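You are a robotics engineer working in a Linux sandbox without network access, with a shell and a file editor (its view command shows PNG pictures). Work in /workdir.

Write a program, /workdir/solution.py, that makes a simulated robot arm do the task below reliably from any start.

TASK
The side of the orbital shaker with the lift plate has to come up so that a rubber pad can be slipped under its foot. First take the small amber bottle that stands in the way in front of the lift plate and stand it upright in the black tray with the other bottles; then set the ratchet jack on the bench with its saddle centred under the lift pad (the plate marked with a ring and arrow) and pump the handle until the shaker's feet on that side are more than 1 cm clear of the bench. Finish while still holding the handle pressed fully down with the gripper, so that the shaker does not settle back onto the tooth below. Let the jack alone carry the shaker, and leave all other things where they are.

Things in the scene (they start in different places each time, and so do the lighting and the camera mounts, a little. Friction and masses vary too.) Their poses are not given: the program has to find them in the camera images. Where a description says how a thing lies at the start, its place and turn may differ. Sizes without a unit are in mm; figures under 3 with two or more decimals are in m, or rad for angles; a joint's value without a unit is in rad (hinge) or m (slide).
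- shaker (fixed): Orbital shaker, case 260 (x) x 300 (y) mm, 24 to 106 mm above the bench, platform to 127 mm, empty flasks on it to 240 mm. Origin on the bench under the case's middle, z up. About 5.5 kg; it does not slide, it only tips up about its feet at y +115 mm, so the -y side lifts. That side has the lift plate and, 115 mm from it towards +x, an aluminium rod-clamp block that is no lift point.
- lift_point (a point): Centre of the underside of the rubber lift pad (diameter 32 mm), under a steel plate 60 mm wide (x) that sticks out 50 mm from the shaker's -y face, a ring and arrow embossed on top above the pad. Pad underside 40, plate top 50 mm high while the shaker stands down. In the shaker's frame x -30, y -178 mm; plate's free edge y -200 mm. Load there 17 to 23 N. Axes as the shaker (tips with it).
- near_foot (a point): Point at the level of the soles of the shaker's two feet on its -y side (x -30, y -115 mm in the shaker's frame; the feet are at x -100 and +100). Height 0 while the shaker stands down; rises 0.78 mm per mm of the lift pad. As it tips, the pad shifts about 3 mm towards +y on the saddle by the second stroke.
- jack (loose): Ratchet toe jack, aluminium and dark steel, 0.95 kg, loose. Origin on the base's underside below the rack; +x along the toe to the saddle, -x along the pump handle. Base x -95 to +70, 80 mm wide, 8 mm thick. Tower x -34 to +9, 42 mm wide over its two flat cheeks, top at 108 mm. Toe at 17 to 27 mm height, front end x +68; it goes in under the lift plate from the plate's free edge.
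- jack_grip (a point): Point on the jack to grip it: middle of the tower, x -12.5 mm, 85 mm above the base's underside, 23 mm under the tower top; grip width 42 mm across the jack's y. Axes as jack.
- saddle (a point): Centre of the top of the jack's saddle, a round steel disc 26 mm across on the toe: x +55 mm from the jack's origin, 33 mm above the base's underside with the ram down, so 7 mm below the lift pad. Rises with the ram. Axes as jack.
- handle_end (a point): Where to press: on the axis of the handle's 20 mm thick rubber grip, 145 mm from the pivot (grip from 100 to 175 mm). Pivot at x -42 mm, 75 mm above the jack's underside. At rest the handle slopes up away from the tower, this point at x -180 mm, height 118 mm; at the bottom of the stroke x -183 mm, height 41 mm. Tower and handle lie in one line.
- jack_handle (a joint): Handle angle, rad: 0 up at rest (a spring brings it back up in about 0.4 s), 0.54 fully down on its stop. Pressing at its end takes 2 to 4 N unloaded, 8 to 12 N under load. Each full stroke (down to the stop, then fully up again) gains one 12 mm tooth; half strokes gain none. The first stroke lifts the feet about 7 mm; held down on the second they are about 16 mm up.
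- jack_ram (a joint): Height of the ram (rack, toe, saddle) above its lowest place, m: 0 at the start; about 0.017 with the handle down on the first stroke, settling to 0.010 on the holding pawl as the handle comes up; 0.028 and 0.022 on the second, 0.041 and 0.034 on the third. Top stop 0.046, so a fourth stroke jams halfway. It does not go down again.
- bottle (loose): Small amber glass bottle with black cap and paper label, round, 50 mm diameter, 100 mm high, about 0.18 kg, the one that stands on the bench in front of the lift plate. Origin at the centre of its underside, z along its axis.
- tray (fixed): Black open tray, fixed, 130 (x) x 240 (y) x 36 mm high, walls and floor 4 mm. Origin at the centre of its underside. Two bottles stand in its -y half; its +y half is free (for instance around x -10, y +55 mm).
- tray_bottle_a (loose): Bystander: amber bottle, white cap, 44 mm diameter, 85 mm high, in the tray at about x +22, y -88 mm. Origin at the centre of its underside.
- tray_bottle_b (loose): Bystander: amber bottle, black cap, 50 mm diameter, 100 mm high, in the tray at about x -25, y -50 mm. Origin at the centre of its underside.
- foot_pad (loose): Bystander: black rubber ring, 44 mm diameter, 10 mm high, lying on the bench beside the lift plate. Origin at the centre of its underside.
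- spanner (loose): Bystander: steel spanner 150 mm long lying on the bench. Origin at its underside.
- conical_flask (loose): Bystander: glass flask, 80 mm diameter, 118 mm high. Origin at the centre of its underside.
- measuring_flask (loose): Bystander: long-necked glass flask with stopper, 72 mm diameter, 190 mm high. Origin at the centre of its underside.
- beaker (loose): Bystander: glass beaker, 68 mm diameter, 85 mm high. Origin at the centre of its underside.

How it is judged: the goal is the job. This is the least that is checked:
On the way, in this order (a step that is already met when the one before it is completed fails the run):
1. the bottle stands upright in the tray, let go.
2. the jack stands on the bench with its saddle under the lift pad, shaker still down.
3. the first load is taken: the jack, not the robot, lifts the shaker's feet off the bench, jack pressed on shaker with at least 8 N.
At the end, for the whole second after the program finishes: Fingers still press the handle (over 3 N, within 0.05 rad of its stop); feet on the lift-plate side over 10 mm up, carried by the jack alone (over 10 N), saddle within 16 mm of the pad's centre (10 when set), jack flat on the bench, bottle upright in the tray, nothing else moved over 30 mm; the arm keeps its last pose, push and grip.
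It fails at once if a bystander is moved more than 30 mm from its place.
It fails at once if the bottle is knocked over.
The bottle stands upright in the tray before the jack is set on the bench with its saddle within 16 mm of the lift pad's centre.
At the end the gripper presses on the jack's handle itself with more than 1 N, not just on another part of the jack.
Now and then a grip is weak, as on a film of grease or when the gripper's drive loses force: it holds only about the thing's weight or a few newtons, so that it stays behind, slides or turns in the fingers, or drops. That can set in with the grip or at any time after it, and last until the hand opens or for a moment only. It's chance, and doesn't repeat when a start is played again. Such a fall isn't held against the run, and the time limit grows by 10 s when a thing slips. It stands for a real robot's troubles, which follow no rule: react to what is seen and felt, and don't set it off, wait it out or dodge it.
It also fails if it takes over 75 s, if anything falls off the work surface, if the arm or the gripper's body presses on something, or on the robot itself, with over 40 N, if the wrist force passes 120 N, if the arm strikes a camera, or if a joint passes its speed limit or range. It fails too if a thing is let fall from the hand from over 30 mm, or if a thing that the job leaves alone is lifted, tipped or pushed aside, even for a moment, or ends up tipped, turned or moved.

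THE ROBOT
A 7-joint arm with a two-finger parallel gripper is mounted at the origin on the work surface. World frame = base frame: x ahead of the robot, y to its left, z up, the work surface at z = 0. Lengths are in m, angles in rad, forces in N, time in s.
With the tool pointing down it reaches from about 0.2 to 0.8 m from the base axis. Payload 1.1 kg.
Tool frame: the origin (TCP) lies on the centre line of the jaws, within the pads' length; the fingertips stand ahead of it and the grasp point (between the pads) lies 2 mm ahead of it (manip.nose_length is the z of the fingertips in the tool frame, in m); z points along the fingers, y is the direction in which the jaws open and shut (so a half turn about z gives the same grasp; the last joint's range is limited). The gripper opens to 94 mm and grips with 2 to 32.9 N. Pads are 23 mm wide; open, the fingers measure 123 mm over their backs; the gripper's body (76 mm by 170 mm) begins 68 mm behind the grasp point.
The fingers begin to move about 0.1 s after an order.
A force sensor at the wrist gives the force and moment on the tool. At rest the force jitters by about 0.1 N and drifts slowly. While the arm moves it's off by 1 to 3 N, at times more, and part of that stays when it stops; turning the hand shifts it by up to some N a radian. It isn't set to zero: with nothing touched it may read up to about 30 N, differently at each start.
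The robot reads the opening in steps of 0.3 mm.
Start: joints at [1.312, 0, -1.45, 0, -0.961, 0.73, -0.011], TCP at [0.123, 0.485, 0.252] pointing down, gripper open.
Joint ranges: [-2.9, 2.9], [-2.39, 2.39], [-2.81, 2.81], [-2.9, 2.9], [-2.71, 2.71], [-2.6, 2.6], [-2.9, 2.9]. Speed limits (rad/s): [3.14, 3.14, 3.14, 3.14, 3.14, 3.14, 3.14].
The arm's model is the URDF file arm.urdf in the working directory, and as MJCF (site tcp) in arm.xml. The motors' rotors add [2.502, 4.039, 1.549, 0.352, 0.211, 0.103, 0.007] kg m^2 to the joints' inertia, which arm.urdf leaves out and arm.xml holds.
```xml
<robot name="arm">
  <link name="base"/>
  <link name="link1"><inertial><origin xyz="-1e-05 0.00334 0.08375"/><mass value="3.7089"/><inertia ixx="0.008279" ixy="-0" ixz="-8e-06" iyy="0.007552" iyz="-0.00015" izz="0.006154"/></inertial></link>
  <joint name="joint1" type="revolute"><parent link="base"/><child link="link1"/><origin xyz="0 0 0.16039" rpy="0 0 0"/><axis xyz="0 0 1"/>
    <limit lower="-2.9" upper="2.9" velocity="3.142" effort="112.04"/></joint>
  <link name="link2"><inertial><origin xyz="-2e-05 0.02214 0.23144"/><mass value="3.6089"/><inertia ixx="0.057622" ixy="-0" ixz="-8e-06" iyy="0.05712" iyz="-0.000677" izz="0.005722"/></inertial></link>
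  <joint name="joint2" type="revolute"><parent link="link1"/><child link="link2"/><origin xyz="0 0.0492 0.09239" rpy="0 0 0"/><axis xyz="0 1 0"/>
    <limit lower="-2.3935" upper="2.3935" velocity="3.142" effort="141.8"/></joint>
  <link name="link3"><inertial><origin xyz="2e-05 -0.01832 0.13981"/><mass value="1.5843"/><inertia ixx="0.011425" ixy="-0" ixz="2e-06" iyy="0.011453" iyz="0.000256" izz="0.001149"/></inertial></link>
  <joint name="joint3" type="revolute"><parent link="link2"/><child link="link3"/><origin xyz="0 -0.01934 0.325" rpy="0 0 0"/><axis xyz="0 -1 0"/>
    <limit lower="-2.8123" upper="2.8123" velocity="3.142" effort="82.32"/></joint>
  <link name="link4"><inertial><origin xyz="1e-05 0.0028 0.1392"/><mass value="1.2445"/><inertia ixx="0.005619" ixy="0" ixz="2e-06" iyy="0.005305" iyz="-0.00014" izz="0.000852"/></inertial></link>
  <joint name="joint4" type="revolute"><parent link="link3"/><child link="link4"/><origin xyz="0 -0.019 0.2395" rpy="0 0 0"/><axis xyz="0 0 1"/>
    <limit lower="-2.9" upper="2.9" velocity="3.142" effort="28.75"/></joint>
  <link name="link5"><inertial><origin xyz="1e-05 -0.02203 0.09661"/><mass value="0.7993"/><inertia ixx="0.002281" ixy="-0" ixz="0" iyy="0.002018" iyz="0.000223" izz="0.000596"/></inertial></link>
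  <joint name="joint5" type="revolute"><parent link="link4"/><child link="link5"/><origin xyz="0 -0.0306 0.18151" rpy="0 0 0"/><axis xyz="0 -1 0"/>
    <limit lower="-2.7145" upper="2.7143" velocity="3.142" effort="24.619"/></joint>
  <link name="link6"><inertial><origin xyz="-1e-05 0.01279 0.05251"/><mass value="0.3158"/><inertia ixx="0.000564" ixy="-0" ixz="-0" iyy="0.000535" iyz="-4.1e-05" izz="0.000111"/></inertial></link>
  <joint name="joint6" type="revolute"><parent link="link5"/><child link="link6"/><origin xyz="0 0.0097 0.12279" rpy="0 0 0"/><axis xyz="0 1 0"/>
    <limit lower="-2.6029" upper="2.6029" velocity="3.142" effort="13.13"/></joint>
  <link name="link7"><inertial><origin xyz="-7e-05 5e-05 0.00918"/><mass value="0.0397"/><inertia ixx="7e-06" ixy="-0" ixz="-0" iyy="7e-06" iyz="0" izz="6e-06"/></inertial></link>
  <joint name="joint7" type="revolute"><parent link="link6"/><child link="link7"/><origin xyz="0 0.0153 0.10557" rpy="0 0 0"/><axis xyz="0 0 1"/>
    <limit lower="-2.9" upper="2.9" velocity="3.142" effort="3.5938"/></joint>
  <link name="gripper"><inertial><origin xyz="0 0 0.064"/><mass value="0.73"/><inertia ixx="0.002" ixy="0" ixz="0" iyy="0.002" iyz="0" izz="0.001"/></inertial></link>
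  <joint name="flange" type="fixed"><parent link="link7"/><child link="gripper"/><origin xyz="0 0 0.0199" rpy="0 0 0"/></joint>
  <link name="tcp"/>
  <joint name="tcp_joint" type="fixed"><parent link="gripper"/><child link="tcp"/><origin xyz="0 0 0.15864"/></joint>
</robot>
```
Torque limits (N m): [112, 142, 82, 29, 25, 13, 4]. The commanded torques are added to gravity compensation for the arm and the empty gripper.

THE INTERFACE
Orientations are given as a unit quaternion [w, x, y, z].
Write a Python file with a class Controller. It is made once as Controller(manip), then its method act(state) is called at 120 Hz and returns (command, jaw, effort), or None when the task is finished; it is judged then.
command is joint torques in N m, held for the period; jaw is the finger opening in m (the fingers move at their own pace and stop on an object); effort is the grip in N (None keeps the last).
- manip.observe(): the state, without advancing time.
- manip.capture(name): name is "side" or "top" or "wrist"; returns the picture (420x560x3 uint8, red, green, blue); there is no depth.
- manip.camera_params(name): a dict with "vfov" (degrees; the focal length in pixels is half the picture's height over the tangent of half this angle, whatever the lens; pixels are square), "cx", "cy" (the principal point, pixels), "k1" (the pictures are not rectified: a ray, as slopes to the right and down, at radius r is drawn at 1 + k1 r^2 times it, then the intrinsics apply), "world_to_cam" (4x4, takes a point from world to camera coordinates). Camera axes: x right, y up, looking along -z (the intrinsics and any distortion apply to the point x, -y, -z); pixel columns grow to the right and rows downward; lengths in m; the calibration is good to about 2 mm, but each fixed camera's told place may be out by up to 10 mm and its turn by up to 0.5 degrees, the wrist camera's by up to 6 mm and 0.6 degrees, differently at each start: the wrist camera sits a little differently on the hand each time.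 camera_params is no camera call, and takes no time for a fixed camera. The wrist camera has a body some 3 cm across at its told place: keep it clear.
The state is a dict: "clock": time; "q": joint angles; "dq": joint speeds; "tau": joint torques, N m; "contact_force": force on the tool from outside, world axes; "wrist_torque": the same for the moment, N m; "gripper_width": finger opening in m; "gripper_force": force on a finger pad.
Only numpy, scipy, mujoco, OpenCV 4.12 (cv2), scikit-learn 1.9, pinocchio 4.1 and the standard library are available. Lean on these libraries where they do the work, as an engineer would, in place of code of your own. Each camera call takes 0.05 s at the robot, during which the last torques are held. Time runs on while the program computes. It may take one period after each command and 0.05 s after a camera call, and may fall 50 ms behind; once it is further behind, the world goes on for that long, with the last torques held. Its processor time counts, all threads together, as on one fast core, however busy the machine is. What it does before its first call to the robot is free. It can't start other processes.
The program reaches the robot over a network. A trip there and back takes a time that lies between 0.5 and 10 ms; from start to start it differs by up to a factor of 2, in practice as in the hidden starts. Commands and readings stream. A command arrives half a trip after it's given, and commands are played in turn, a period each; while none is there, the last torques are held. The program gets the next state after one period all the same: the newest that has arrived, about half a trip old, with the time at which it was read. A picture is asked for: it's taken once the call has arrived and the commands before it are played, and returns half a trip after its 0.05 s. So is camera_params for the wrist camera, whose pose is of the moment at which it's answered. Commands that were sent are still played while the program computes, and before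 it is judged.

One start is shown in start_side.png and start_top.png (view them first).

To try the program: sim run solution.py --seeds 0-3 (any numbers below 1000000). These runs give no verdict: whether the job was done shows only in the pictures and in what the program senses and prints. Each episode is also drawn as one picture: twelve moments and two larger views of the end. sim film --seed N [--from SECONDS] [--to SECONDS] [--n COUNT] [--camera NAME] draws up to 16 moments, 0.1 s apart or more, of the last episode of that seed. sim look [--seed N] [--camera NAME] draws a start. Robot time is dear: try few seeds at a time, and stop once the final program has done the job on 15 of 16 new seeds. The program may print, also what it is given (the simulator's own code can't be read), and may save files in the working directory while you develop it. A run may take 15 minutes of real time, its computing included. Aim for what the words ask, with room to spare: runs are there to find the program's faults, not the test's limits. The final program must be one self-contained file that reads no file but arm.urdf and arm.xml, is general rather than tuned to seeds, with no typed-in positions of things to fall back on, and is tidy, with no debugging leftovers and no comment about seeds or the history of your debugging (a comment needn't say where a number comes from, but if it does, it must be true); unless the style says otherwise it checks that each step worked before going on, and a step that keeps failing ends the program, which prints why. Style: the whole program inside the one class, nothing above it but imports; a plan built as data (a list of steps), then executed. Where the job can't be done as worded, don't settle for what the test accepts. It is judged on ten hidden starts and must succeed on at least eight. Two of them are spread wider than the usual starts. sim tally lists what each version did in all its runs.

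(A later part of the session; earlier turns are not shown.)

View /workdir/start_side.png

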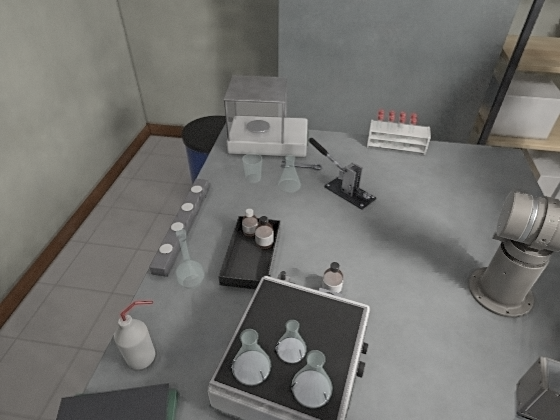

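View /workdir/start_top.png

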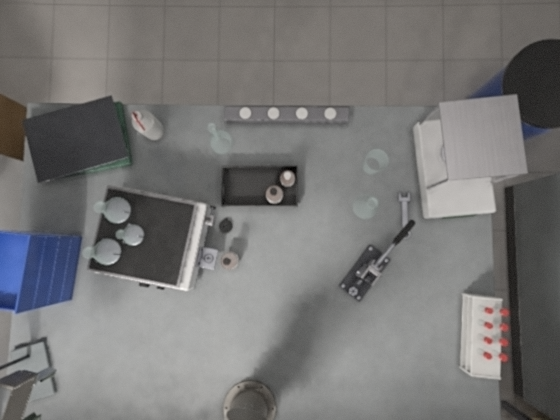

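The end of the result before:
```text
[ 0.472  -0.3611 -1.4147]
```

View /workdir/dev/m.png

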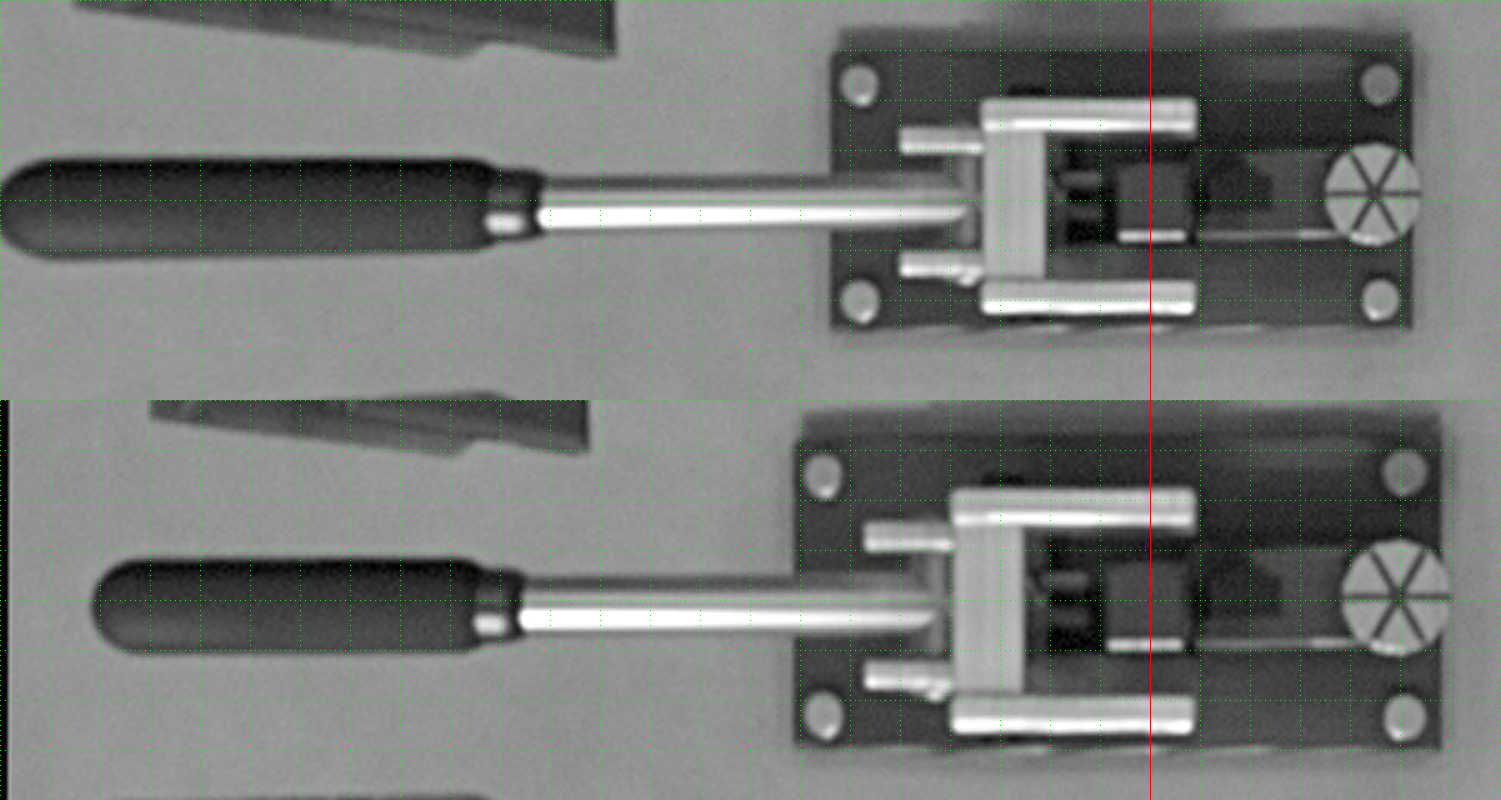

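```bash
cd /workdir; python3 - <<'E'
s=open('solution.py').read()
def R(a,b):
    global s
    assert s.count(a)==1,a
    s=s.replace(a,b)
R('''        def box(x0, x1, y0, y1, z, step):
            corners = np.array([(x0, y0), (x1, y0), (x1, y1), (x0, y1)])
            rows = []
''','''        def polygon(corners, z, step):
            """Dark inside if the corners run anticlockwise, light inside if clockwise."""
            corners = np.array(corners)
            rows = []
''')
R('''        def disc(''','''        def box(x0, x1, y0, y1, z, step):
            return polygon([(x0, y0), (x1, y0), (x1, y1), (x0, y1)], z, step)

        def disc(''')
R('''        flasks = [''','''        saddle = disc(*self.SADDLE, 0.033, 0.013, 12, False)
        cheek = [(-0.034, 0.021), (0.009, 0.021), (0.009, 0.015), (-0.021, 0.015)]
        tower = polygon(cheek + [(x, -y) for x, y in reversed(cheek)], 0.108, 0.007)
        handle = np.array([(x, 0.01 * side, round(0.075 - 0.312 * (x + 0.042), 2), 0, side)
                           for x in np.linspace(-0.2, -0.145, 6) for side in (-1, 1)])
        flasks = [''')
R('''np.vstack([base, *bolts, disc(*self.SADDLE, 0.033, 0.013, 12, False)])
        return outlines
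''','''np.vstack([base, *bolts, saddle, tower, handle])
        return outlines

    def outline(self, view, name):
        """The part of a thing's outline that the lift plate cannot hide."""
        outline = self.outlines[name, view["camera"]]
        if name == "jack" and view["camera"] == "wrist" and self.jack_at_plate():
            return outline[outline[:, 0] < 0.02]
        return outline
''')
s=s.replace('''        outline = self.outlines[name, view["camera"]]
        margin''','''        outline = self.outline(view, name)
        margin''').replace('''        outline = self.outlines[name, view["camera"]]
        pixels''','''        outline = self.outline(view, name)
        pixels''')
R('''    def jack_station(self, heading):
        return self.look_pose(self.to_world(self.poses["jack"], self.JACK_GRIP), heading, 0.025)''','''    def jack_station(self, heading, lead):
        return self.look_pose(self.to_world(self.poses["jack"], self.JACK_GRIP), heading, lead)''')
R("self.jack_headings()[0]), 0.05","self.jack_headings()[0], 0.025), 0.05")
R("self.jack_station(heading), 0.03","self.jack_station(heading, 0.0), 0.03")
R('''        count = round(turn / 0.05)
        self.find(view, name, pose[:2] - span, pose[:2] + span, pose[2] + 0.05 * np.arange(-count, count + 1), step)''','''        count = round(turn / 0.025)
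        yaws = pose[2] + 0.025 * np.arange(-count, count + 1)
        self.find(view, name, pose[:2] - span, pose[:2] + span, yaws, step)''')
open('solution.py','w').write(s)
E
python3 dev/off.py | grep -i jack | cut -c1-250 | grep -v array
cat > dev/e.py <<'E'
import sys;sys.path.insert(0,'dev')
from off import *
d=pickle.load(open('dev/run_704_146.pkl','rb'));S=[s for s in d['shots'] if 'light' in s]
c=C(Fake());c.sc=[];o=[]
for s in S[7:]:
    v=dict(s);v['light']=np.log(v['light'].astype('f4')+8);c.mount=v['mount'];c.poses=dict(d['poses']);c.poses['jack']=c.jack_goal()+[.01,.005,.062]
    t=time.time();c.find_near(v,'jack',.05,.45);print(c.sc[-1],c.poses['jack'],c.to_world(c.poses['jack'],c.SADDLE)-c.poses['pad'][:2],time.time()-t)
E
python3 dev/e.py
```

```text
jack jack [ 0.4717 -0.3613 -1.4118] 0.1870124340057373
jack jack90 [ 0.4715 -0.3601 -1.4108] 0.2393815517425537
['shaker 0.77', 'tray 0.80', 'jack 0.67', 'bottle 0.54', 'pad 0.80', 'tray 0.61', 'pad 0.78', 'pad 0.76', 'bottle 0.47', 'bottle 0.66', 'jack 0.59', 'jack 0.70']
jack jack [ 0.4098 -0.3721  2.8936] 0.17692971229553223
jack jack90 [ 0.41   -0.3726  2.8909] 0.16614675521850586
['shaker 0.79', 'tray 0.77', 'jack 0.53', 'bottle 0.59', 'pad 0.74', 'tray 0.59', 'pad 0.70', 'pad 0.69', 'bottle 0.49', 'bottle 0.71', 'jack 0.53', 'jack 0.62']
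jack 0.68 [0.5153 0.0425 1.5879] [ 0.     -0.0016] 0.1132047176361084
jack 0.68 [0.5152 0.0429 1.5874] [ 0.     -0.0012] 0.10616564750671387
jack 0.67 [0.5156 0.0434 1.5849] [ 0.0005 -0.0007] 0.12079930305480957
jack 0.66 [0.5155 0.0438 1.5851] [ 0.0004 -0.0002] 0.12071371078491211
jack 0.67 [0.5154 0.0434 1.5836] [ 0.0003 -0.0006] 0.13070249557495117
jack 0.65 [0.5153 0.0438 1.5857] [ 0.0002 -0.0003] 0.13730692863464355
jack 0.66 [0.5155 0.0434 1.5847] [ 0.0005 -0.0006] 0.14802908897399902
```

```bash
cd /workdir; python3 - <<'E'
s=open('solution.py').read()
def R(a,b):
    global s
    assert s.count(a)==1,a
    s=s.replace(a,b)
R('"jack": 0.3,','"jack": 0.38,')
R('''        if seen.mean() < 0.3:''','''        if view["camera"] == "wrist":
            seen &= (pixels > 0).all(axis=1) & (pixels < [view["light"].shape[1], self.HAND_ROW]).all(axis=1)
        if seen.mean() < 0.3:''')
open('solution.py','w').write(s)
E
cat solution.py dev/tail.py > dev/t.py; sim run dev/t.py --seeds 1
```

```text
seed 1: ran (52.94 s, 0.22 s of it while the program computed)
  peaks (forces smoothed over 0.04 s; joint_speed as a share of its limit): {'wrist_N': 34.09, 'joint_speed': 0.75}
  printed:
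    [  0.0 s] survey
         shaker top 0.79 [0.495  0.31   0.1745]
         tray top 0.77 [ 0.655 -0.07   0.   ]
         jack top 0.53 [ 0.4    -0.355   2.8798]
         bottle top 0.58 [0.4976 0.0661 0.1718]
    [  0.2 s] calibrate
         pad wrist 0.74 [0.4966 0.1131 0.1718]
         tray wrist 0.63 [ 0.6604 -0.0823 -0.0289]
         pad wrist 0.73 [0.5037 0.1233 0.1718]
    [  6.8 s] find bottle
         bottle wrist 0.71 [0.5059 0.0477 0.1718]
    [  7.2 s] grip bottle
    [  9.3 s] carry bottle
         set down 0.2
    [ 13.9 s] check bottle
         bottle wrist 0.67 [ 0.6699 -0.0353 -0.0308]
    [ 14.7 s] find jack
         jack wrist 0.55 [ 0.4092 -0.3724  2.9021]
    [ 16.7 s] grip jack
    [ 18.5 s] carry jack
         set down 0.1
    [ 24.3 s] slide jack in
         set down 0.2
    [ 27.2 s] check jack
         jack wrist 0.69 [0.5048 0.0636 1.6553]
         pad wrist 0.75 [0.5001 0.1184 0.1718]
    [ 28.7 s] jack set, saddle 0.5 mm from the pad's centre
    [ 28.7 s] pump
    [ 32.3 s] stroke to 0.56 rad: 1.9 N early, 12.9 N late
    [ 36.0 s] stroke to 0.56 rad: 6.2 N early, 13.2 N late
    [ 39.7 s] stroke to 0.56 rad: 6.7 N early, 13.0 N late
    [ 40.8 s] 'pump' failed: the jack does not hold the shaker between strokes
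    [ 41.6 s] pump
    [ 43.6 s] 'pump' failed: the handle is blocked at 0.46 rad
    [ 44.7 s] while freeing the hand: the hand met something
    [ 44.7 s] pump
    [ 47.0 s] 'pump' failed: the handle is blocked at 0.47 rad
    [ 48.0 s] while freeing the hand: the hand met something
    [ 48.0 s] pump
    [ 50.4 s] 'pump' failed: the handle is blocked at 0.48 rad
    [ 51.5 s] while freeing the hand: the hand met something
    [ 51.5 s] giving up, 'pump' keeps failing: the handle is blocked at 0.48 rad
    {'shaker': array([0.4993, 0.2989, 0.1718]), 'tray': array([ 0.6633, -0.0871, -0.0308]), 'jack': array([0.5046, 0.0641, 1.6568]), 'pad': array([0.5001, 0.1185, 0.1718]), 'bottle': array([ 0.6679, -0.0358, -0.0308])} [-0.0042 -0.004   0.0001]
    dev/run_663_87.pkl
seed 1 drawn, picture: /workdir/pics/film_5_1.png
1 run
```

```bash
cd /workdir; cat > dev/pl.py <<'E'
import sys,pickle,numpy as np;sys.path.insert(0,'dev');from b import plot
d=pickle.load(open(sys.argv[1],'rb'));L=d['log'];rows=[]
for a,b in zip(sys.argv[2::2],sys.argv[3::2]):
    M=L[(L[:,0]>float(a))&(L[:,0]<float(b))];t=M[:,0]
    rows+=[[(t,M[:,11:14])],[(t,np.c_[M[:,3],M[:,6]]*1e3)],[(t,(M[:,1:4]-M[:,4:7])*1e3)],[(t,np.c_[M[:,14]*1e3,M[:,15]])]]
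plot(rows,'dev/m.png',1500,170 if len(rows)>4 else 250)
E
python3 dev/pl.py dev/run_663_87.pkl 30 41 7 28
```

View /workdir/dev/m.png

View /workdir/pics/film_5_1.png

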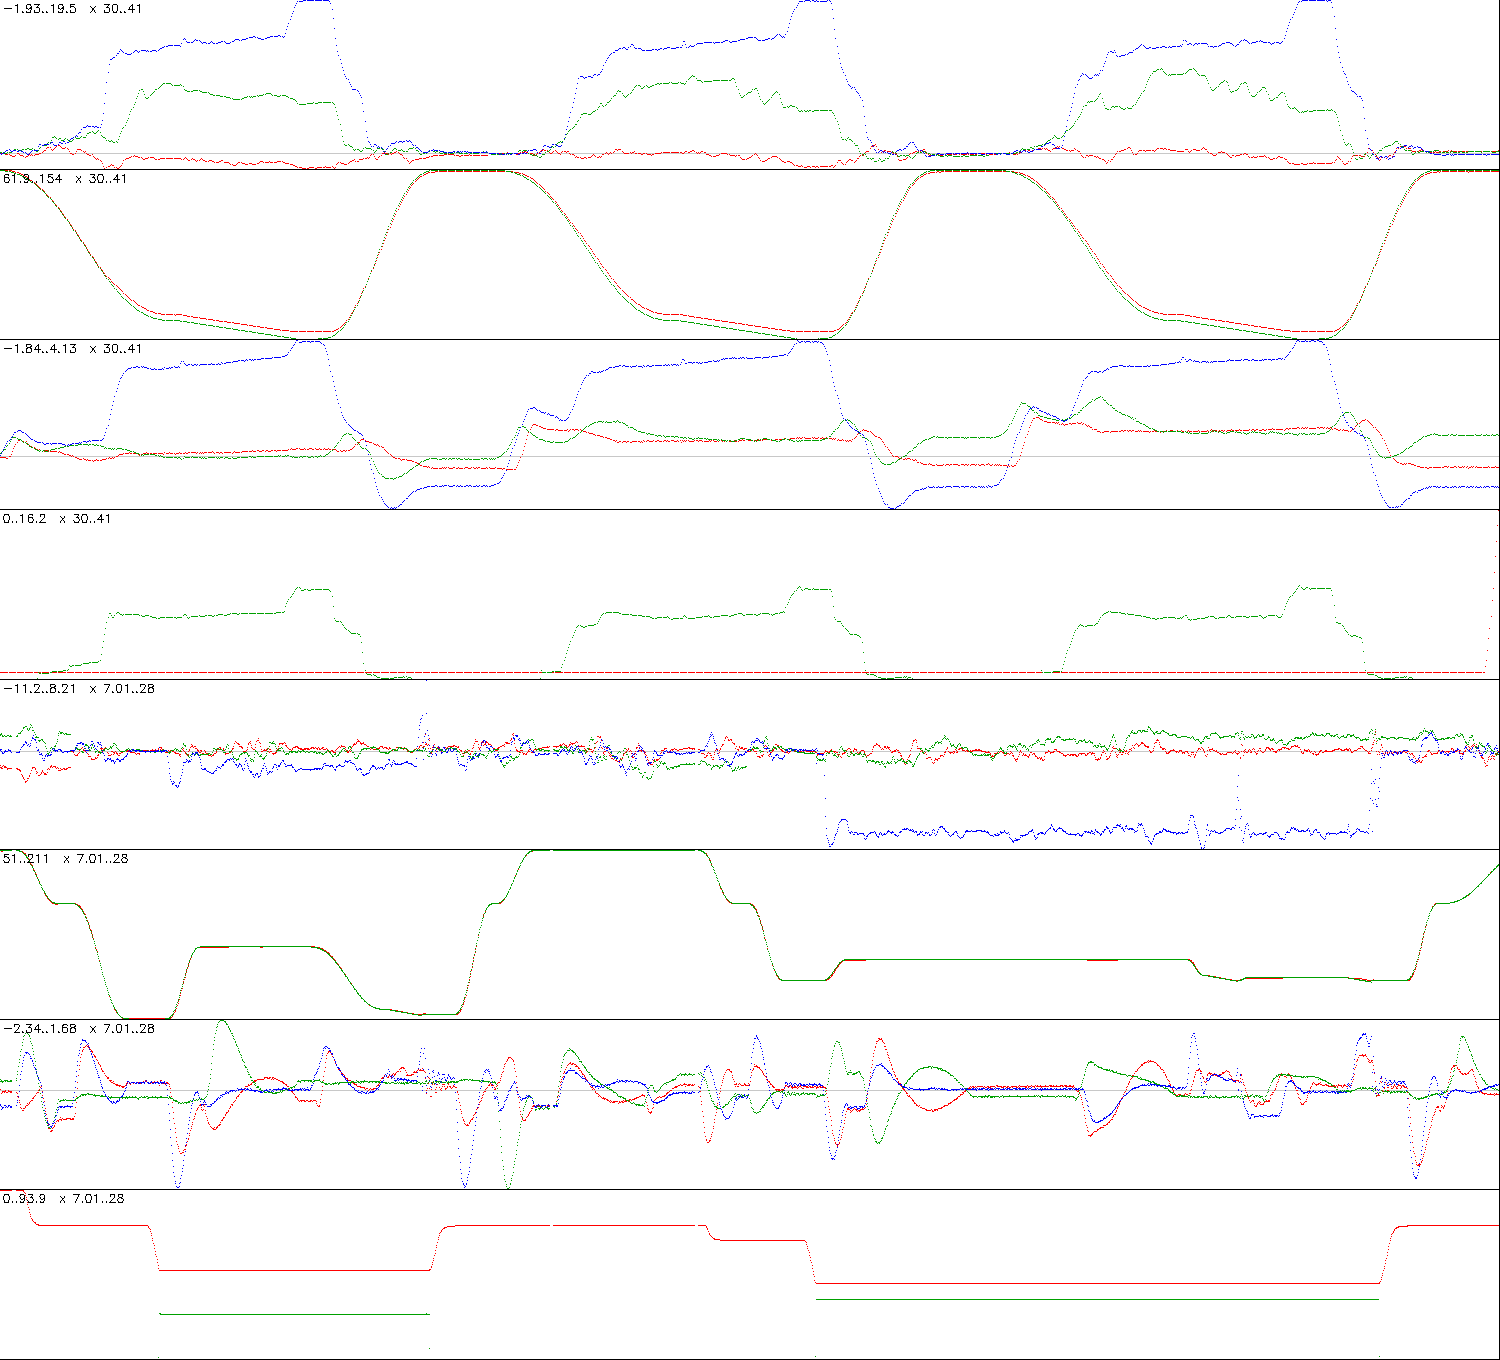

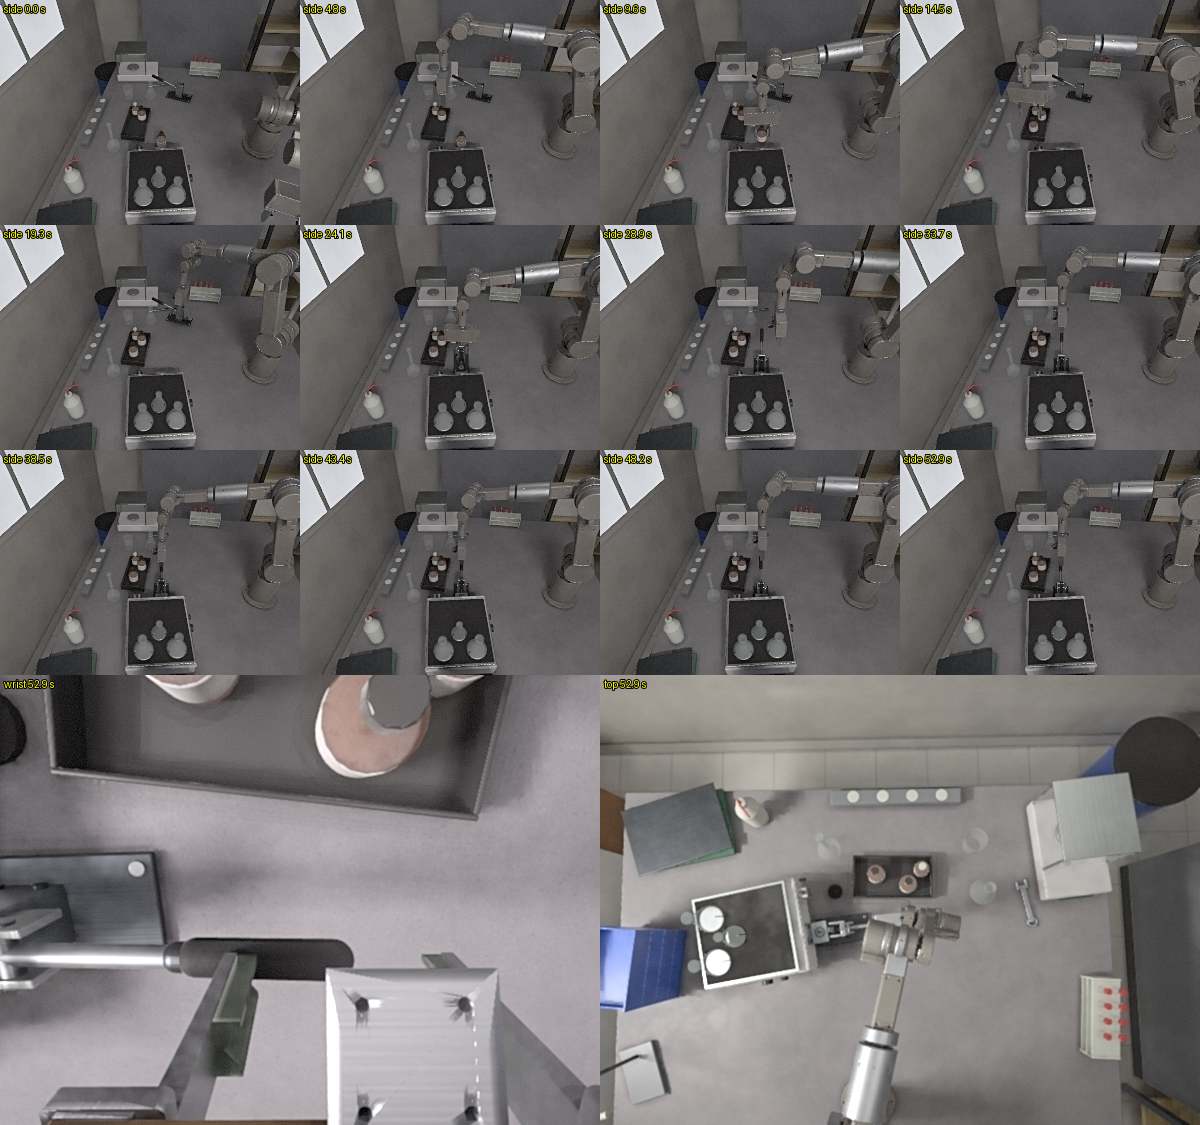

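```bash
cd /workdir; python3 - <<'E'
s=open('solution.py').read()
def R(a,b):
    global s
    assert s.count(a)==1,a
    s=s.replace(a,b)
a=s.index("    def press_pose(");b=s.index("    # ------------------------------------------------------------------ handling")
s=s[:a]+'''    def press_pose(self, angle, shift=0.0):
        """Hand pose with the shut fingertips on top of the handle's grip at a handle angle."""
        jack = self.poses["jack"]
        slope = self.HANDLE_SLOPE - angle
        x = -0.042 - 0.145 * np.cos(slope) + 0.01 * np.sin(slope) + shift
        z = 0.075 + 0.145 * np.sin(slope) + 0.01 * np.cos(slope)
        return np.r_[self.to_world(jack, [x, 0]), z + self.manip.nose_length, jack[2] - np.pi / 2]

    def handle_angle(self):
        """The handle's angle as the fingertips' height tells it."""
        return self.HANDLE_SLOPE - np.arcsin((self.hand()[2, 3] - self.manip.nose_length - 0.085) / 0.145)

    def pump(self):
        """Strokes until the load sets in early: then a tooth was held, and the feet end 16 mm up."""
        self.jaw, self.effort = 0.0, 30.0
        above = self.press_pose(self.HANDLE_CLEAR)
        yield from self.rise(0.18)
        yield from self.move(self.at_height(0.18, above))
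        yield from self.move(above, speed=0.2)
        for _ in range(3):
            yield from self.tare()
            onset, load = yield from self.stroke()
            self.say(f"stroke to {self.handle_angle():.2f} rad, {load:.1f} N from {onset:.2f} rad on")
            if onset < self.HANDLE_EARLY:
                yield from self.hold_handle(load)
                return
            yield from self.follow(lambda u: self.drive_handle((1 - u) * self.HANDLE_STOP + u * self.HANDLE_CLEAR), 1.0)
            yield from self.wait(0.2)
        raise self.Fault("the jack does not hold the shaker between strokes")

    def drive_handle(self, angle):
        """Next pose on the handle's arc; it gives way along the handle so as not to drag the jack."""
        along = self.felt()[:2] @ self.rotation(self.poses["jack"][2])[:, 0]
        self.give = np.clip(self.give + 0.0015 * self.DT * (along - np.clip(along, -1.5, 1.5)), -0.008, 0.008)
        self.push[2] = -0.8 * np.clip(self.slow_force[2] - self.force_zero[2], 0, 14)
        self.stroke_log.append((self.handle_angle(), self.felt()[2]))
        return self.press_pose(angle, self.give)

    def stroke(self):
        """Presses to the stop; returns the angle at which the load set in and the load."""
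        self.stroke_log = []
        start, angle = self.HANDLE_CLEAR, self.HANDLE_STOP - 0.04
        blocked = yield from self.follow(lambda u: self.drive_handle(start + u * (angle - start)), 1.6,
                                         lambda: self.felt()[2] > 24)
        if blocked:
            raise self.Fault(f"the handle is blocked at {self.handle_angle():.2f} rad")
        angles, forces = np.array(self.stroke_log).T
        load = np.median(forces[angles > 0.38])
        if load < 5:
            raise self.Fault("the jack takes no load")
        while self.felt()[2] < load + self.EXTRA_PRESS or self.handle_angle() < self.HANDLE_STOP - 0.03:
            angle += 0.07 * self.DT
            if angle > self.HANDLE_STOP + 0.08 or self.felt()[2] > 28:
                raise self.Fault(f"the handle's stop was not met, at {self.handle_angle():.2f} rad")
            self.target = self.drive_handle(angle)
            yield
        yield from self.wait(0.15)
        return angles[forces < 0.55 * load].max(), load

    def hold_handle(self, load):
        """Hands over to a steady push and checks that it keeps the handle on its stop."""
        bottom = self.handle_angle()
        self.push[2] = -(load + self.EXTRA_PRESS)
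        self.resting = True
        yield from self.wait(0.7)
        self.say(f"holding at {self.handle_angle():.2f} rad with {self.felt()[2]:.1f} N")
        if self.felt()[2] < load + 2 or abs(self.handle_angle() - bottom) > 0.02:
            raise self.Fault("the handle does not stay pressed on its stop")

'''+s[b:]
R('''    HANDLE_STOP = 0.54
    PRESS = 19.0
''','''
    # Handle angles, and the push on its stop beyond what the load takes.
    HANDLE_SLOPE = 0.302  # above the horizontal, at rest
    HANDLE_CLEAR = -0.08
    HANDLE_EARLY = 0.21  # the load sets in before this only if the ram started a tooth up
    HANDLE_STOP = 0.54
    EXTRA_PRESS = 7.0
''')
R('''        self.integral = np.zeros(7)
''','''        self.integral = np.zeros(7)
        self.give = 0.0
        self.stroke_log = []
''')
R('''        self.jaw = 0.074
        yield from self.fingers_settle()
''','''        if self.state["gripper_width"] > 0.003:
            self.jaw = 0.074
            yield from self.fingers_settle()
''')
R('''        """The opening has changed, or the bench and not the hand bears the jack."""
''','''        """The grip has gone weak, the opening has changed, or the bench bears the jack."""
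        if self.state["gripper_force"] < 0.3 * self.effort:
            return True
''')
R('''            return self.force[2] - free > 6.0
''','''            return self.force[2] - free > 6.0 or not self.holding()
''')
open('solution.py','w').write(s)
E
cat solution.py dev/tail.py > dev/t.py; sim run dev/t.py --seeds 27,60 | grep -v " top 0"
```

```text
seed 27: ran (42.66 s, 0.3 s of it while the program computed)
  peaks (forces smoothed over 0.04 s; joint_speed as a share of its limit): {'wrist_N': 21.66, 'joint_speed': 0.75}
  printed:
    [  0.0 s] survey
    [  0.2 s] calibrate
         pad wrist 0.77 [0.4656 0.1041 0.4721]
         tray wrist 0.68 [ 0.7155 -0.0168  0.0067]
         pad wrist 0.78 [0.4569 0.1006 0.4721]
    [  6.8 s] find bottle
         bottle wrist 0.7 [0.5005 0.0532 0.4721]
    [  7.2 s] grip bottle
    [  9.3 s] carry bottle
         set down -0.8
    [ 14.3 s] check bottle
         bottle wrist 0.63 [0.7216 0.0409 0.0107]
    [ 15.1 s] find jack
         jack wrist 0.65 [ 0.3472 -0.3381 -2.6881]
    [ 17.8 s] grip jack
    [ 19.7 s] carry jack
         set down 2.3
    [ 25.4 s] 'carry jack' failed: the jack has shifted in the fingers, it touched down 2 mm early
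         set down 2.2
    [ 26.5 s] find jack
         jack wrist 0.64 [ 5.1330e-01 -3.0000e-04  2.0429e+00]
    [ 27.2 s] grip jack
    [ 29.0 s] slide jack in
         set down 0.2
    [ 31.8 s] check jack
         jack wrist 0.73 [0.486  0.0531 2.0429]
         pad wrist 0.8 [0.461  0.1021 0.4721]
    [ 33.3 s] jack set, saddle 0.7 mm from the pad's centre
    [ 33.3 s] pump
    [ 36.9 s] stroke to 0.53 rad, 12.1 N from 0.31 rad on
    [ 40.5 s] stroke to 0.53 rad, 12.1 N from 0.13 rad on
    [ 41.2 s] holding at 0.53 rad with 19.2 N
    [ 41.2 s] done: the shaker is up and the handle is held down
    {'shaker': array([0.4068, 0.2743, 0.4721]), 'tray': array([ 0.7152, -0.0092,  0.0107]), 'jack': array([0.4856, 0.0535, 2.0469]), 'pad': array([0.461 , 0.1021, 0.4721]), 'bottle': array([0.722 , 0.0404, 0.0107])} [-0.001   0.0042 -0.0027]
    dev/run_715_9.pkl
seed 60: ran (40.69 s, 0.72 s of it while the program computed)
  peaks (forces smoothed over 0.04 s; joint_speed as a share of its limit): {'wrist_N': 22.12, 'joint_speed': 0.75}
  printed:
    [  0.0 s] survey
    [  0.2 s] calibrate
         pad wrist 0.75 [ 0.4386 -0.0165 -0.1576]
         tray wrist 0.68 [ 0.7093 -0.0225 -0.0187]
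         pad wrist 0.75 [ 0.4281 -0.0216 -0.1576]
    [  7.4 s] find bottle
         bottle wrist 0.72 [ 0.4337 -0.0875 -0.1576]
    [  7.8 s] grip bottle
    [  9.9 s] carry bottle
         set down 0.2
    [ 17.3 s] check bottle
         bottle wrist 0.67 [ 0.7123  0.0336 -0.0449]
    [ 18.0 s] find jack
         jack wrist 0.67 [ 0.3809 -0.325   2.9661]
    [ 20.2 s] grip jack
    [ 22.0 s] carry jack
         set down 0.1
    [ 26.9 s] slide jack in
         set down 0.2
    [ 29.7 s] check jack
         jack wrist 0.75 [ 0.4244 -0.0729  1.4131]
         pad wrist 0.75 [ 0.434  -0.0185 -0.1576]
    [ 31.3 s] jack set, saddle 0.5 mm from the pad's centre
    [ 31.3 s] pump
    [ 34.8 s] stroke to 0.53 rad, 13.4 N from 0.31 rad on
    [ 38.5 s] stroke to 0.53 rad, 13.9 N from 0.13 rad on
    [ 39.2 s] holding at 0.53 rad with 20.9 N
    [ 39.2 s] done: the shaker is up and the handle is held down
    {'shaker': array([ 0.4906,  0.1525, -0.1576]), 'tray': array([ 0.705 , -0.0161, -0.0449]), 'jack': array([ 0.4246, -0.0728,  1.4144]), 'pad': array([ 0.4337, -0.0184, -0.1576]), 'bottle': array([ 0.7133,  0.0325, -0.0449])} [ 0.0025  0.0043 -0.0039]
    dev/run_705_16.pkl
seed 27 drawn, picture: /workdir/pics/film_7_27.png
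seed 60 drawn, picture: /workdir/pics/film_7_60.png
2 run
```

```bash
cd /workdir; python3 dev/pl.py dev/run_715_9.pkl 34.5 42 19 27
```

View /workdir/dev/m.png

View /workdir/pics/film_7_60.png

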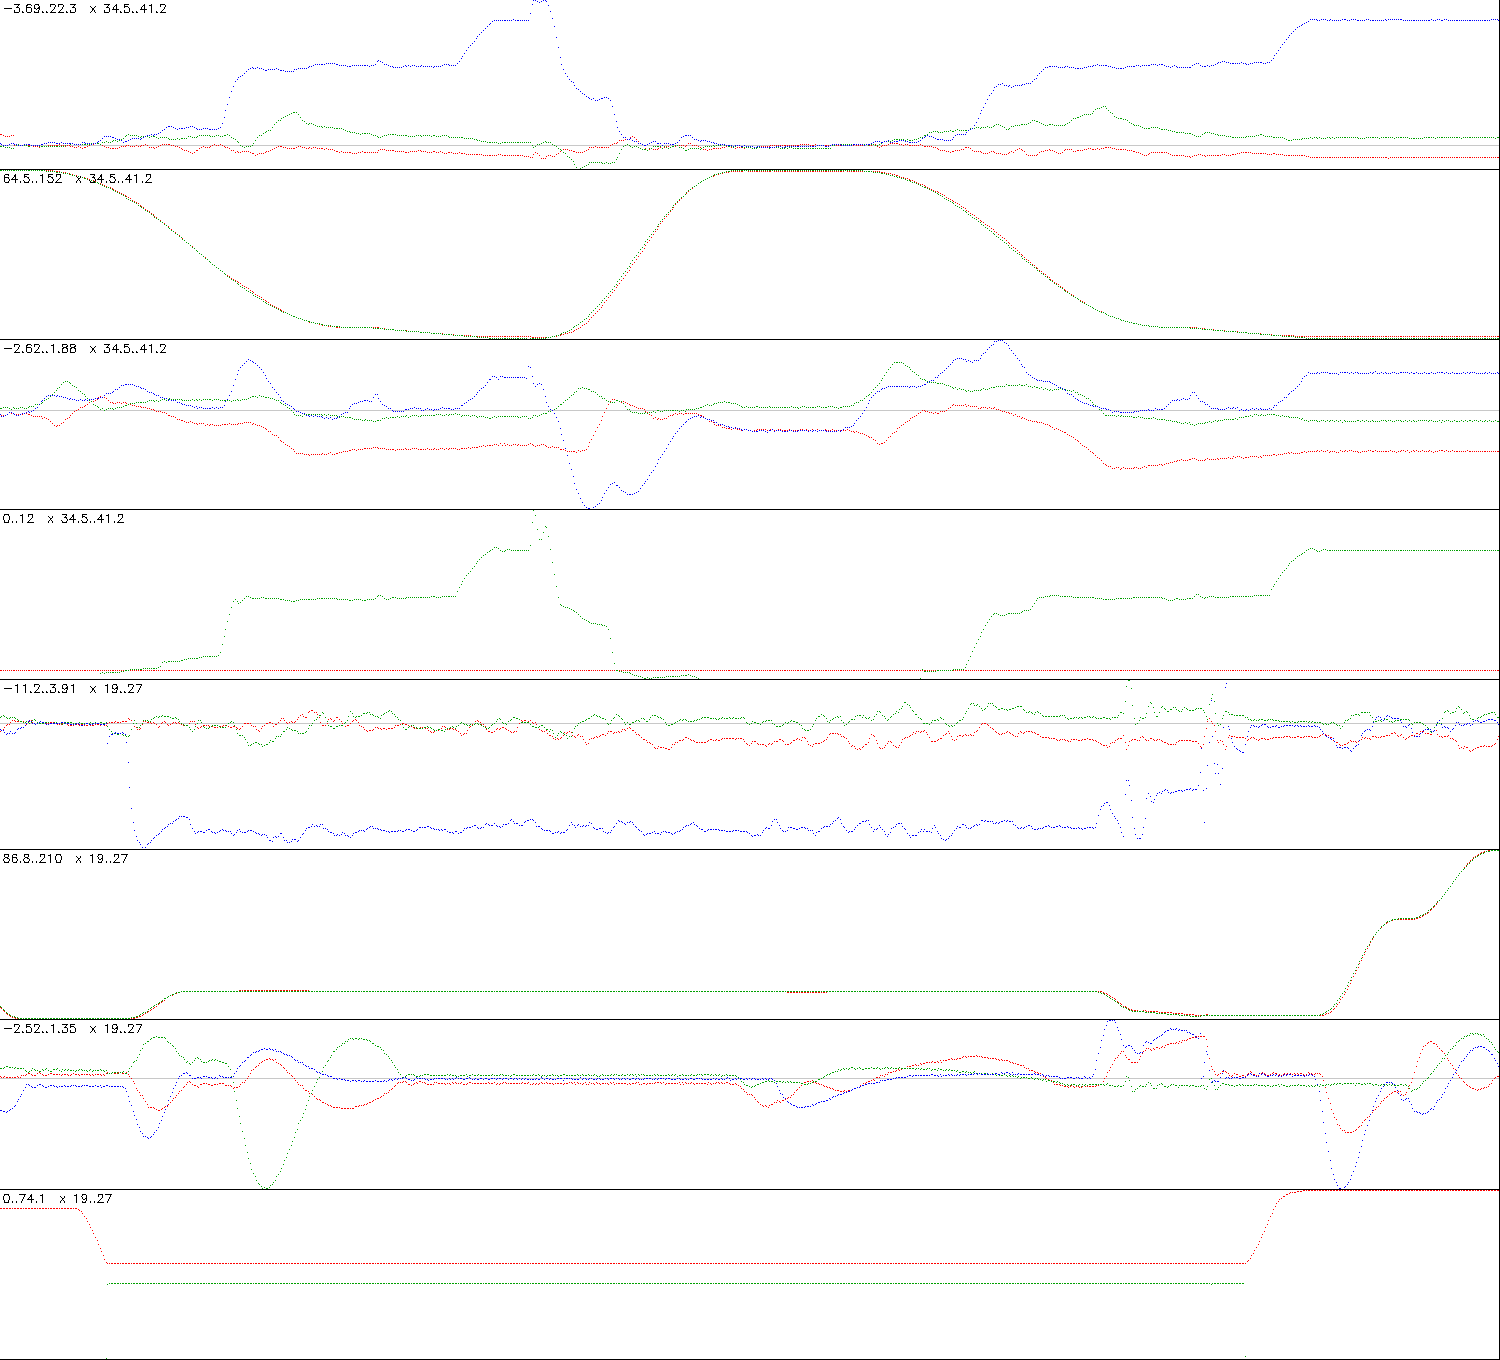

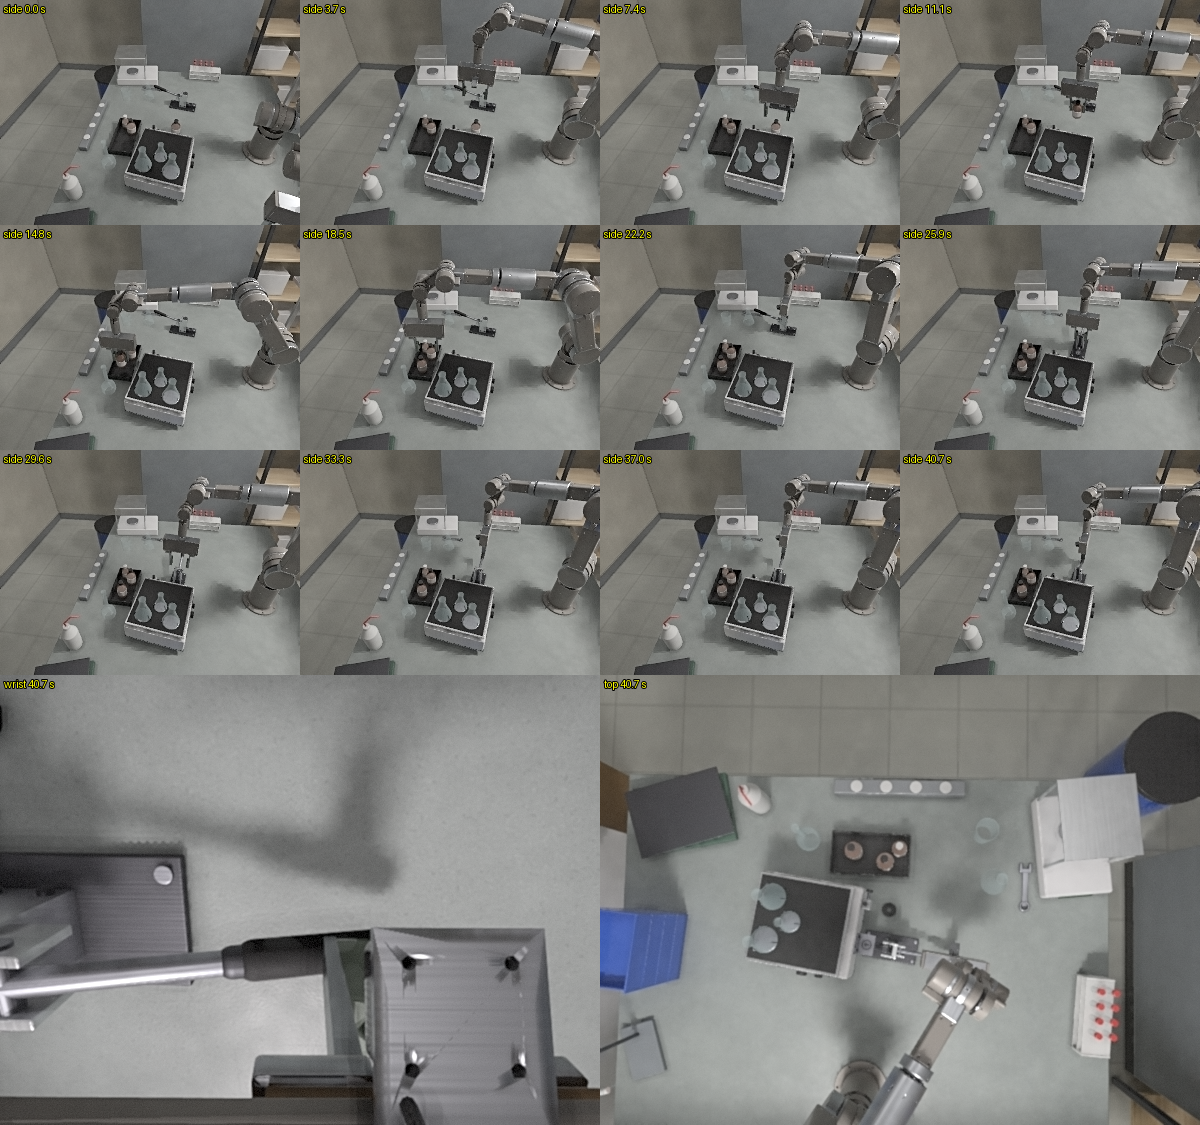

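```bash
cd /workdir; python3 - <<'E'
import pickle,numpy as np
for f,a,b,yaw in (('663_87',18.4,19.2,2.9),('715_9',19.6,20.3,-2.69),('705_16',21.9,22.6,2.966),('704_146',18.9,19.6,-1.418)):
    L=pickle.load(open(f'dev/run_{f}.pkl','rb'))['log'];m=lambda t:L[abs(L[:,0]-t)<.08].mean(0)
    d=m(b)-m(a);F=d[8:11];T=d[30:33];c=np.array([T[1],-T[0]])/-F[2]
    print(F.round(2),T.round(3),'com along',(c@[np.cos(yaw),np.sin(yaw)]*1e3).round(1))
s=open('solution.py').read()
def R(a,b):
    global s
    assert s.count(a)==1,a
    s=s.replace(a,b)
R("HAND_ROW = 255","HAND_ROW = 245")
R("MAX_TWIST = 2.55  # heading relative to the arm's plane","MAX_TWIST = 2.75  # heading relative to the arm's plane, within the last joint's range")
R('''            if max(np.abs(twists)) < self.MAX_TWIST:
                options.append((twists[0] + self.azimuth(jack), twists[1] + self.azimuth(goal)))
        return min(options, key=lambda h: abs(h[1] - h[0]) + 0.3 * abs(h[0] - self.target[3]))
''','''            start, end = twists[0] + self.azimuth(jack), twists[1] + self.azimuth(goal)
            strain = max(0.0, np.abs(twists).max() - (self.MAX_TWIST - 0.25))
            options.append((50 * strain + abs(end - start) + 0.3 * abs(start - self.target[3]), start, end))
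        return min(options)[1:]
''')
R('''        start, change = self.target.copy(), pose - self.target
''','''        twist = np.clip(pose[3] - self.azimuth(pose), -self.MAX_TWIST, self.MAX_TWIST)
        start = self.target.copy()
        change = np.r_[pose[:3], self.azimuth(pose) + twist] - start
''')
R("            onset, load = yield from self.stroke()","            bottom, onset, load = yield from self.stroke()")
R("self.drive_handle((1 - u) * self.HANDLE_STOP + u * self.HANDLE_CLEAR), 1.0)","self.drive_handle(bottom + u * (self.HANDLE_CLEAR - bottom)), 1.0)")
R("returns the angle at which the load set in and the load.","returns the angle there, the angle where the load set in, and the load.")
R("        return angles[forces < 0.55","        return angle, angles[forces < 0.55")
open('solution.py','w').write(s)
E
cat > dev/ver.py <<'E'
import sys,subprocess,os;sys.path.insert(0,'dev')
from off import *
from scipy.optimize import least_squares
def mk(cam,im,name):
    im=im.astype('f4');return dict(cam,camera='top',light=np.log(cv2.cvtColor(im,cv2.COLOR_RGB2GRAY)+8))
def look(seed,cam):
    f=f'dev/{cam}_{seed}.png'
    if not os.path.exists(f):os.rename(subprocess.run(f'sim look --seed {seed} --camera {cam}',shell=True,capture_output=True,text=True).stdout.split()[-1],f)
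    return cv2.imread(f)[...,::-1].copy()
def tilt(P,a):
    P=P.copy();y=P[:,1]-.115;z=P[:,2].copy();P[:,1]=.115+y*np.cos(a)+z*np.sin(a);P[:,2]=-y*np.sin(a)+z*np.cos(a);return P
rows=[]
for arg in sys.argv[1:]:
    seed,f=arg.split(':');d=pickle.load(open(f,'rb'));E={s['camera']:s for s in d['shots'] if 'im' in s}
    c=C(Fake());c.sc=[];c.poses=dict(d['poses']);O=c.outlines['shaker','top'][:50].copy();c.outlines['shaker','top']=O
    v0=mk(E['side'],look(seed,'side'),0);v1=mk(E['side'],E['side']['im'],0)
    c.find_near(v0,'shaker',.03,.05,.002);P=c.poses['shaker'];e0=c.edges(v0,'shaker',P,2)
    best=[]
    for a in np.arange(0,.14,.002):
        q=c.project(v1,c.place(tilt(O[:,:3],a),P));q0=c.project(v0,c.place(O[:,:3],P));g=np.mgrid[-4:5,-4:5].reshape(2,-1).T
        A=c.sample(v0,'s',q0[:,None]+g);B=c.sample(v1,'s',q[:,None]+g);A=A-A.mean(1,keepdims=True);B=B-B.mean(1,keepdims=True)
        best.append((np.minimum(((A-B)**2).mean(1),.05).mean(),a))
    a=min(best)[1]
    w=dict(E['wrist'],camera='top',light=np.log(cv2.cvtColor(E['wrist']['im'].astype('f4'),cv2.COLOR_RGB2GRAY)+8))
    c.told_mount=[s for s in d['shots'] if s['camera']=='top'][0]['mount'];mount=[s for s in d['shots'] if 'mount' in s][-1]['mount']
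    w['world_to_cam']=np.linalg.inv(mount)@c.told_mount@w['world_to_cam'];J=c.poses['jack'];O=c.outlines['jack','wrist'];O=O[(O[:,0]<-.05)&(O[:,2]<.02)&(O[:,1]<-.012)];c.outlines['jack','top']=O
    try:
        c.find_near(w,'jack',.015,0,.0005);b=np.array([-.085,-.03]);mv=(c.to_local(J,c.to_world(c.poses['jack'],b))-b)*1e3
    except Exception as e:mv=e
    print(seed,'feet up mm',round(230*np.sin(a),1),'jack rear bolt moved mm',mv)
    A=cv2.cvtColor(look(seed,'top'),cv2.COLOR_RGB2GRAY);B=cv2.cvtColor(E['top']['im'],cv2.COLOR_RGB2GRAY)
    rows.append(cv2.resize(np.dstack([A,A//2+B//2,B])[90:340,70:480],None,fx=1.5,fy=1.5,interpolation=cv2.INTER_CUBIC))
while len(rows)%3:rows.append(rows[0]*0)
cv2.imwrite('dev/m.png',np.vstack([np.hstack(rows[i:i+3]) for i in range(0,len(rows),3)]))
E
python3 dev/ver.py 0:dev/run_704_146.pkl 1:dev/run_663_87.pkl 27:dev/run_715_9.pkl 60:dev/run_705_16.pkl
```

View /workdir/dev/m.png

```text
[ 0.19 -0.73 -9.44] [-0.031  0.082 -0.019] com along -7.7
[-0.34 -0.57 -8.98] [-0.087  0.118 -0.03 ] com along -16.0
[ 0.91 -0.47 -8.78] [-0.031 -0.074  0.006] com along 8.9
[ 0.05 -0.21 -9.56] [-0.173 -0.077 -0.01 ] com along -19.1
0 feet up mm 0.0 jack rear bolt moved mm [ 0.1807 -0.3828]
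1 feet up mm 21.1 jack rear bolt moved mm no standing jack in the top picture (match 0.36)
27 feet up mm 17.0 jack rear bolt moved mm [3.4928 1.0013]
60 feet up mm 16.5 jack rear bolt moved mm [4.3784 1.2456]
```

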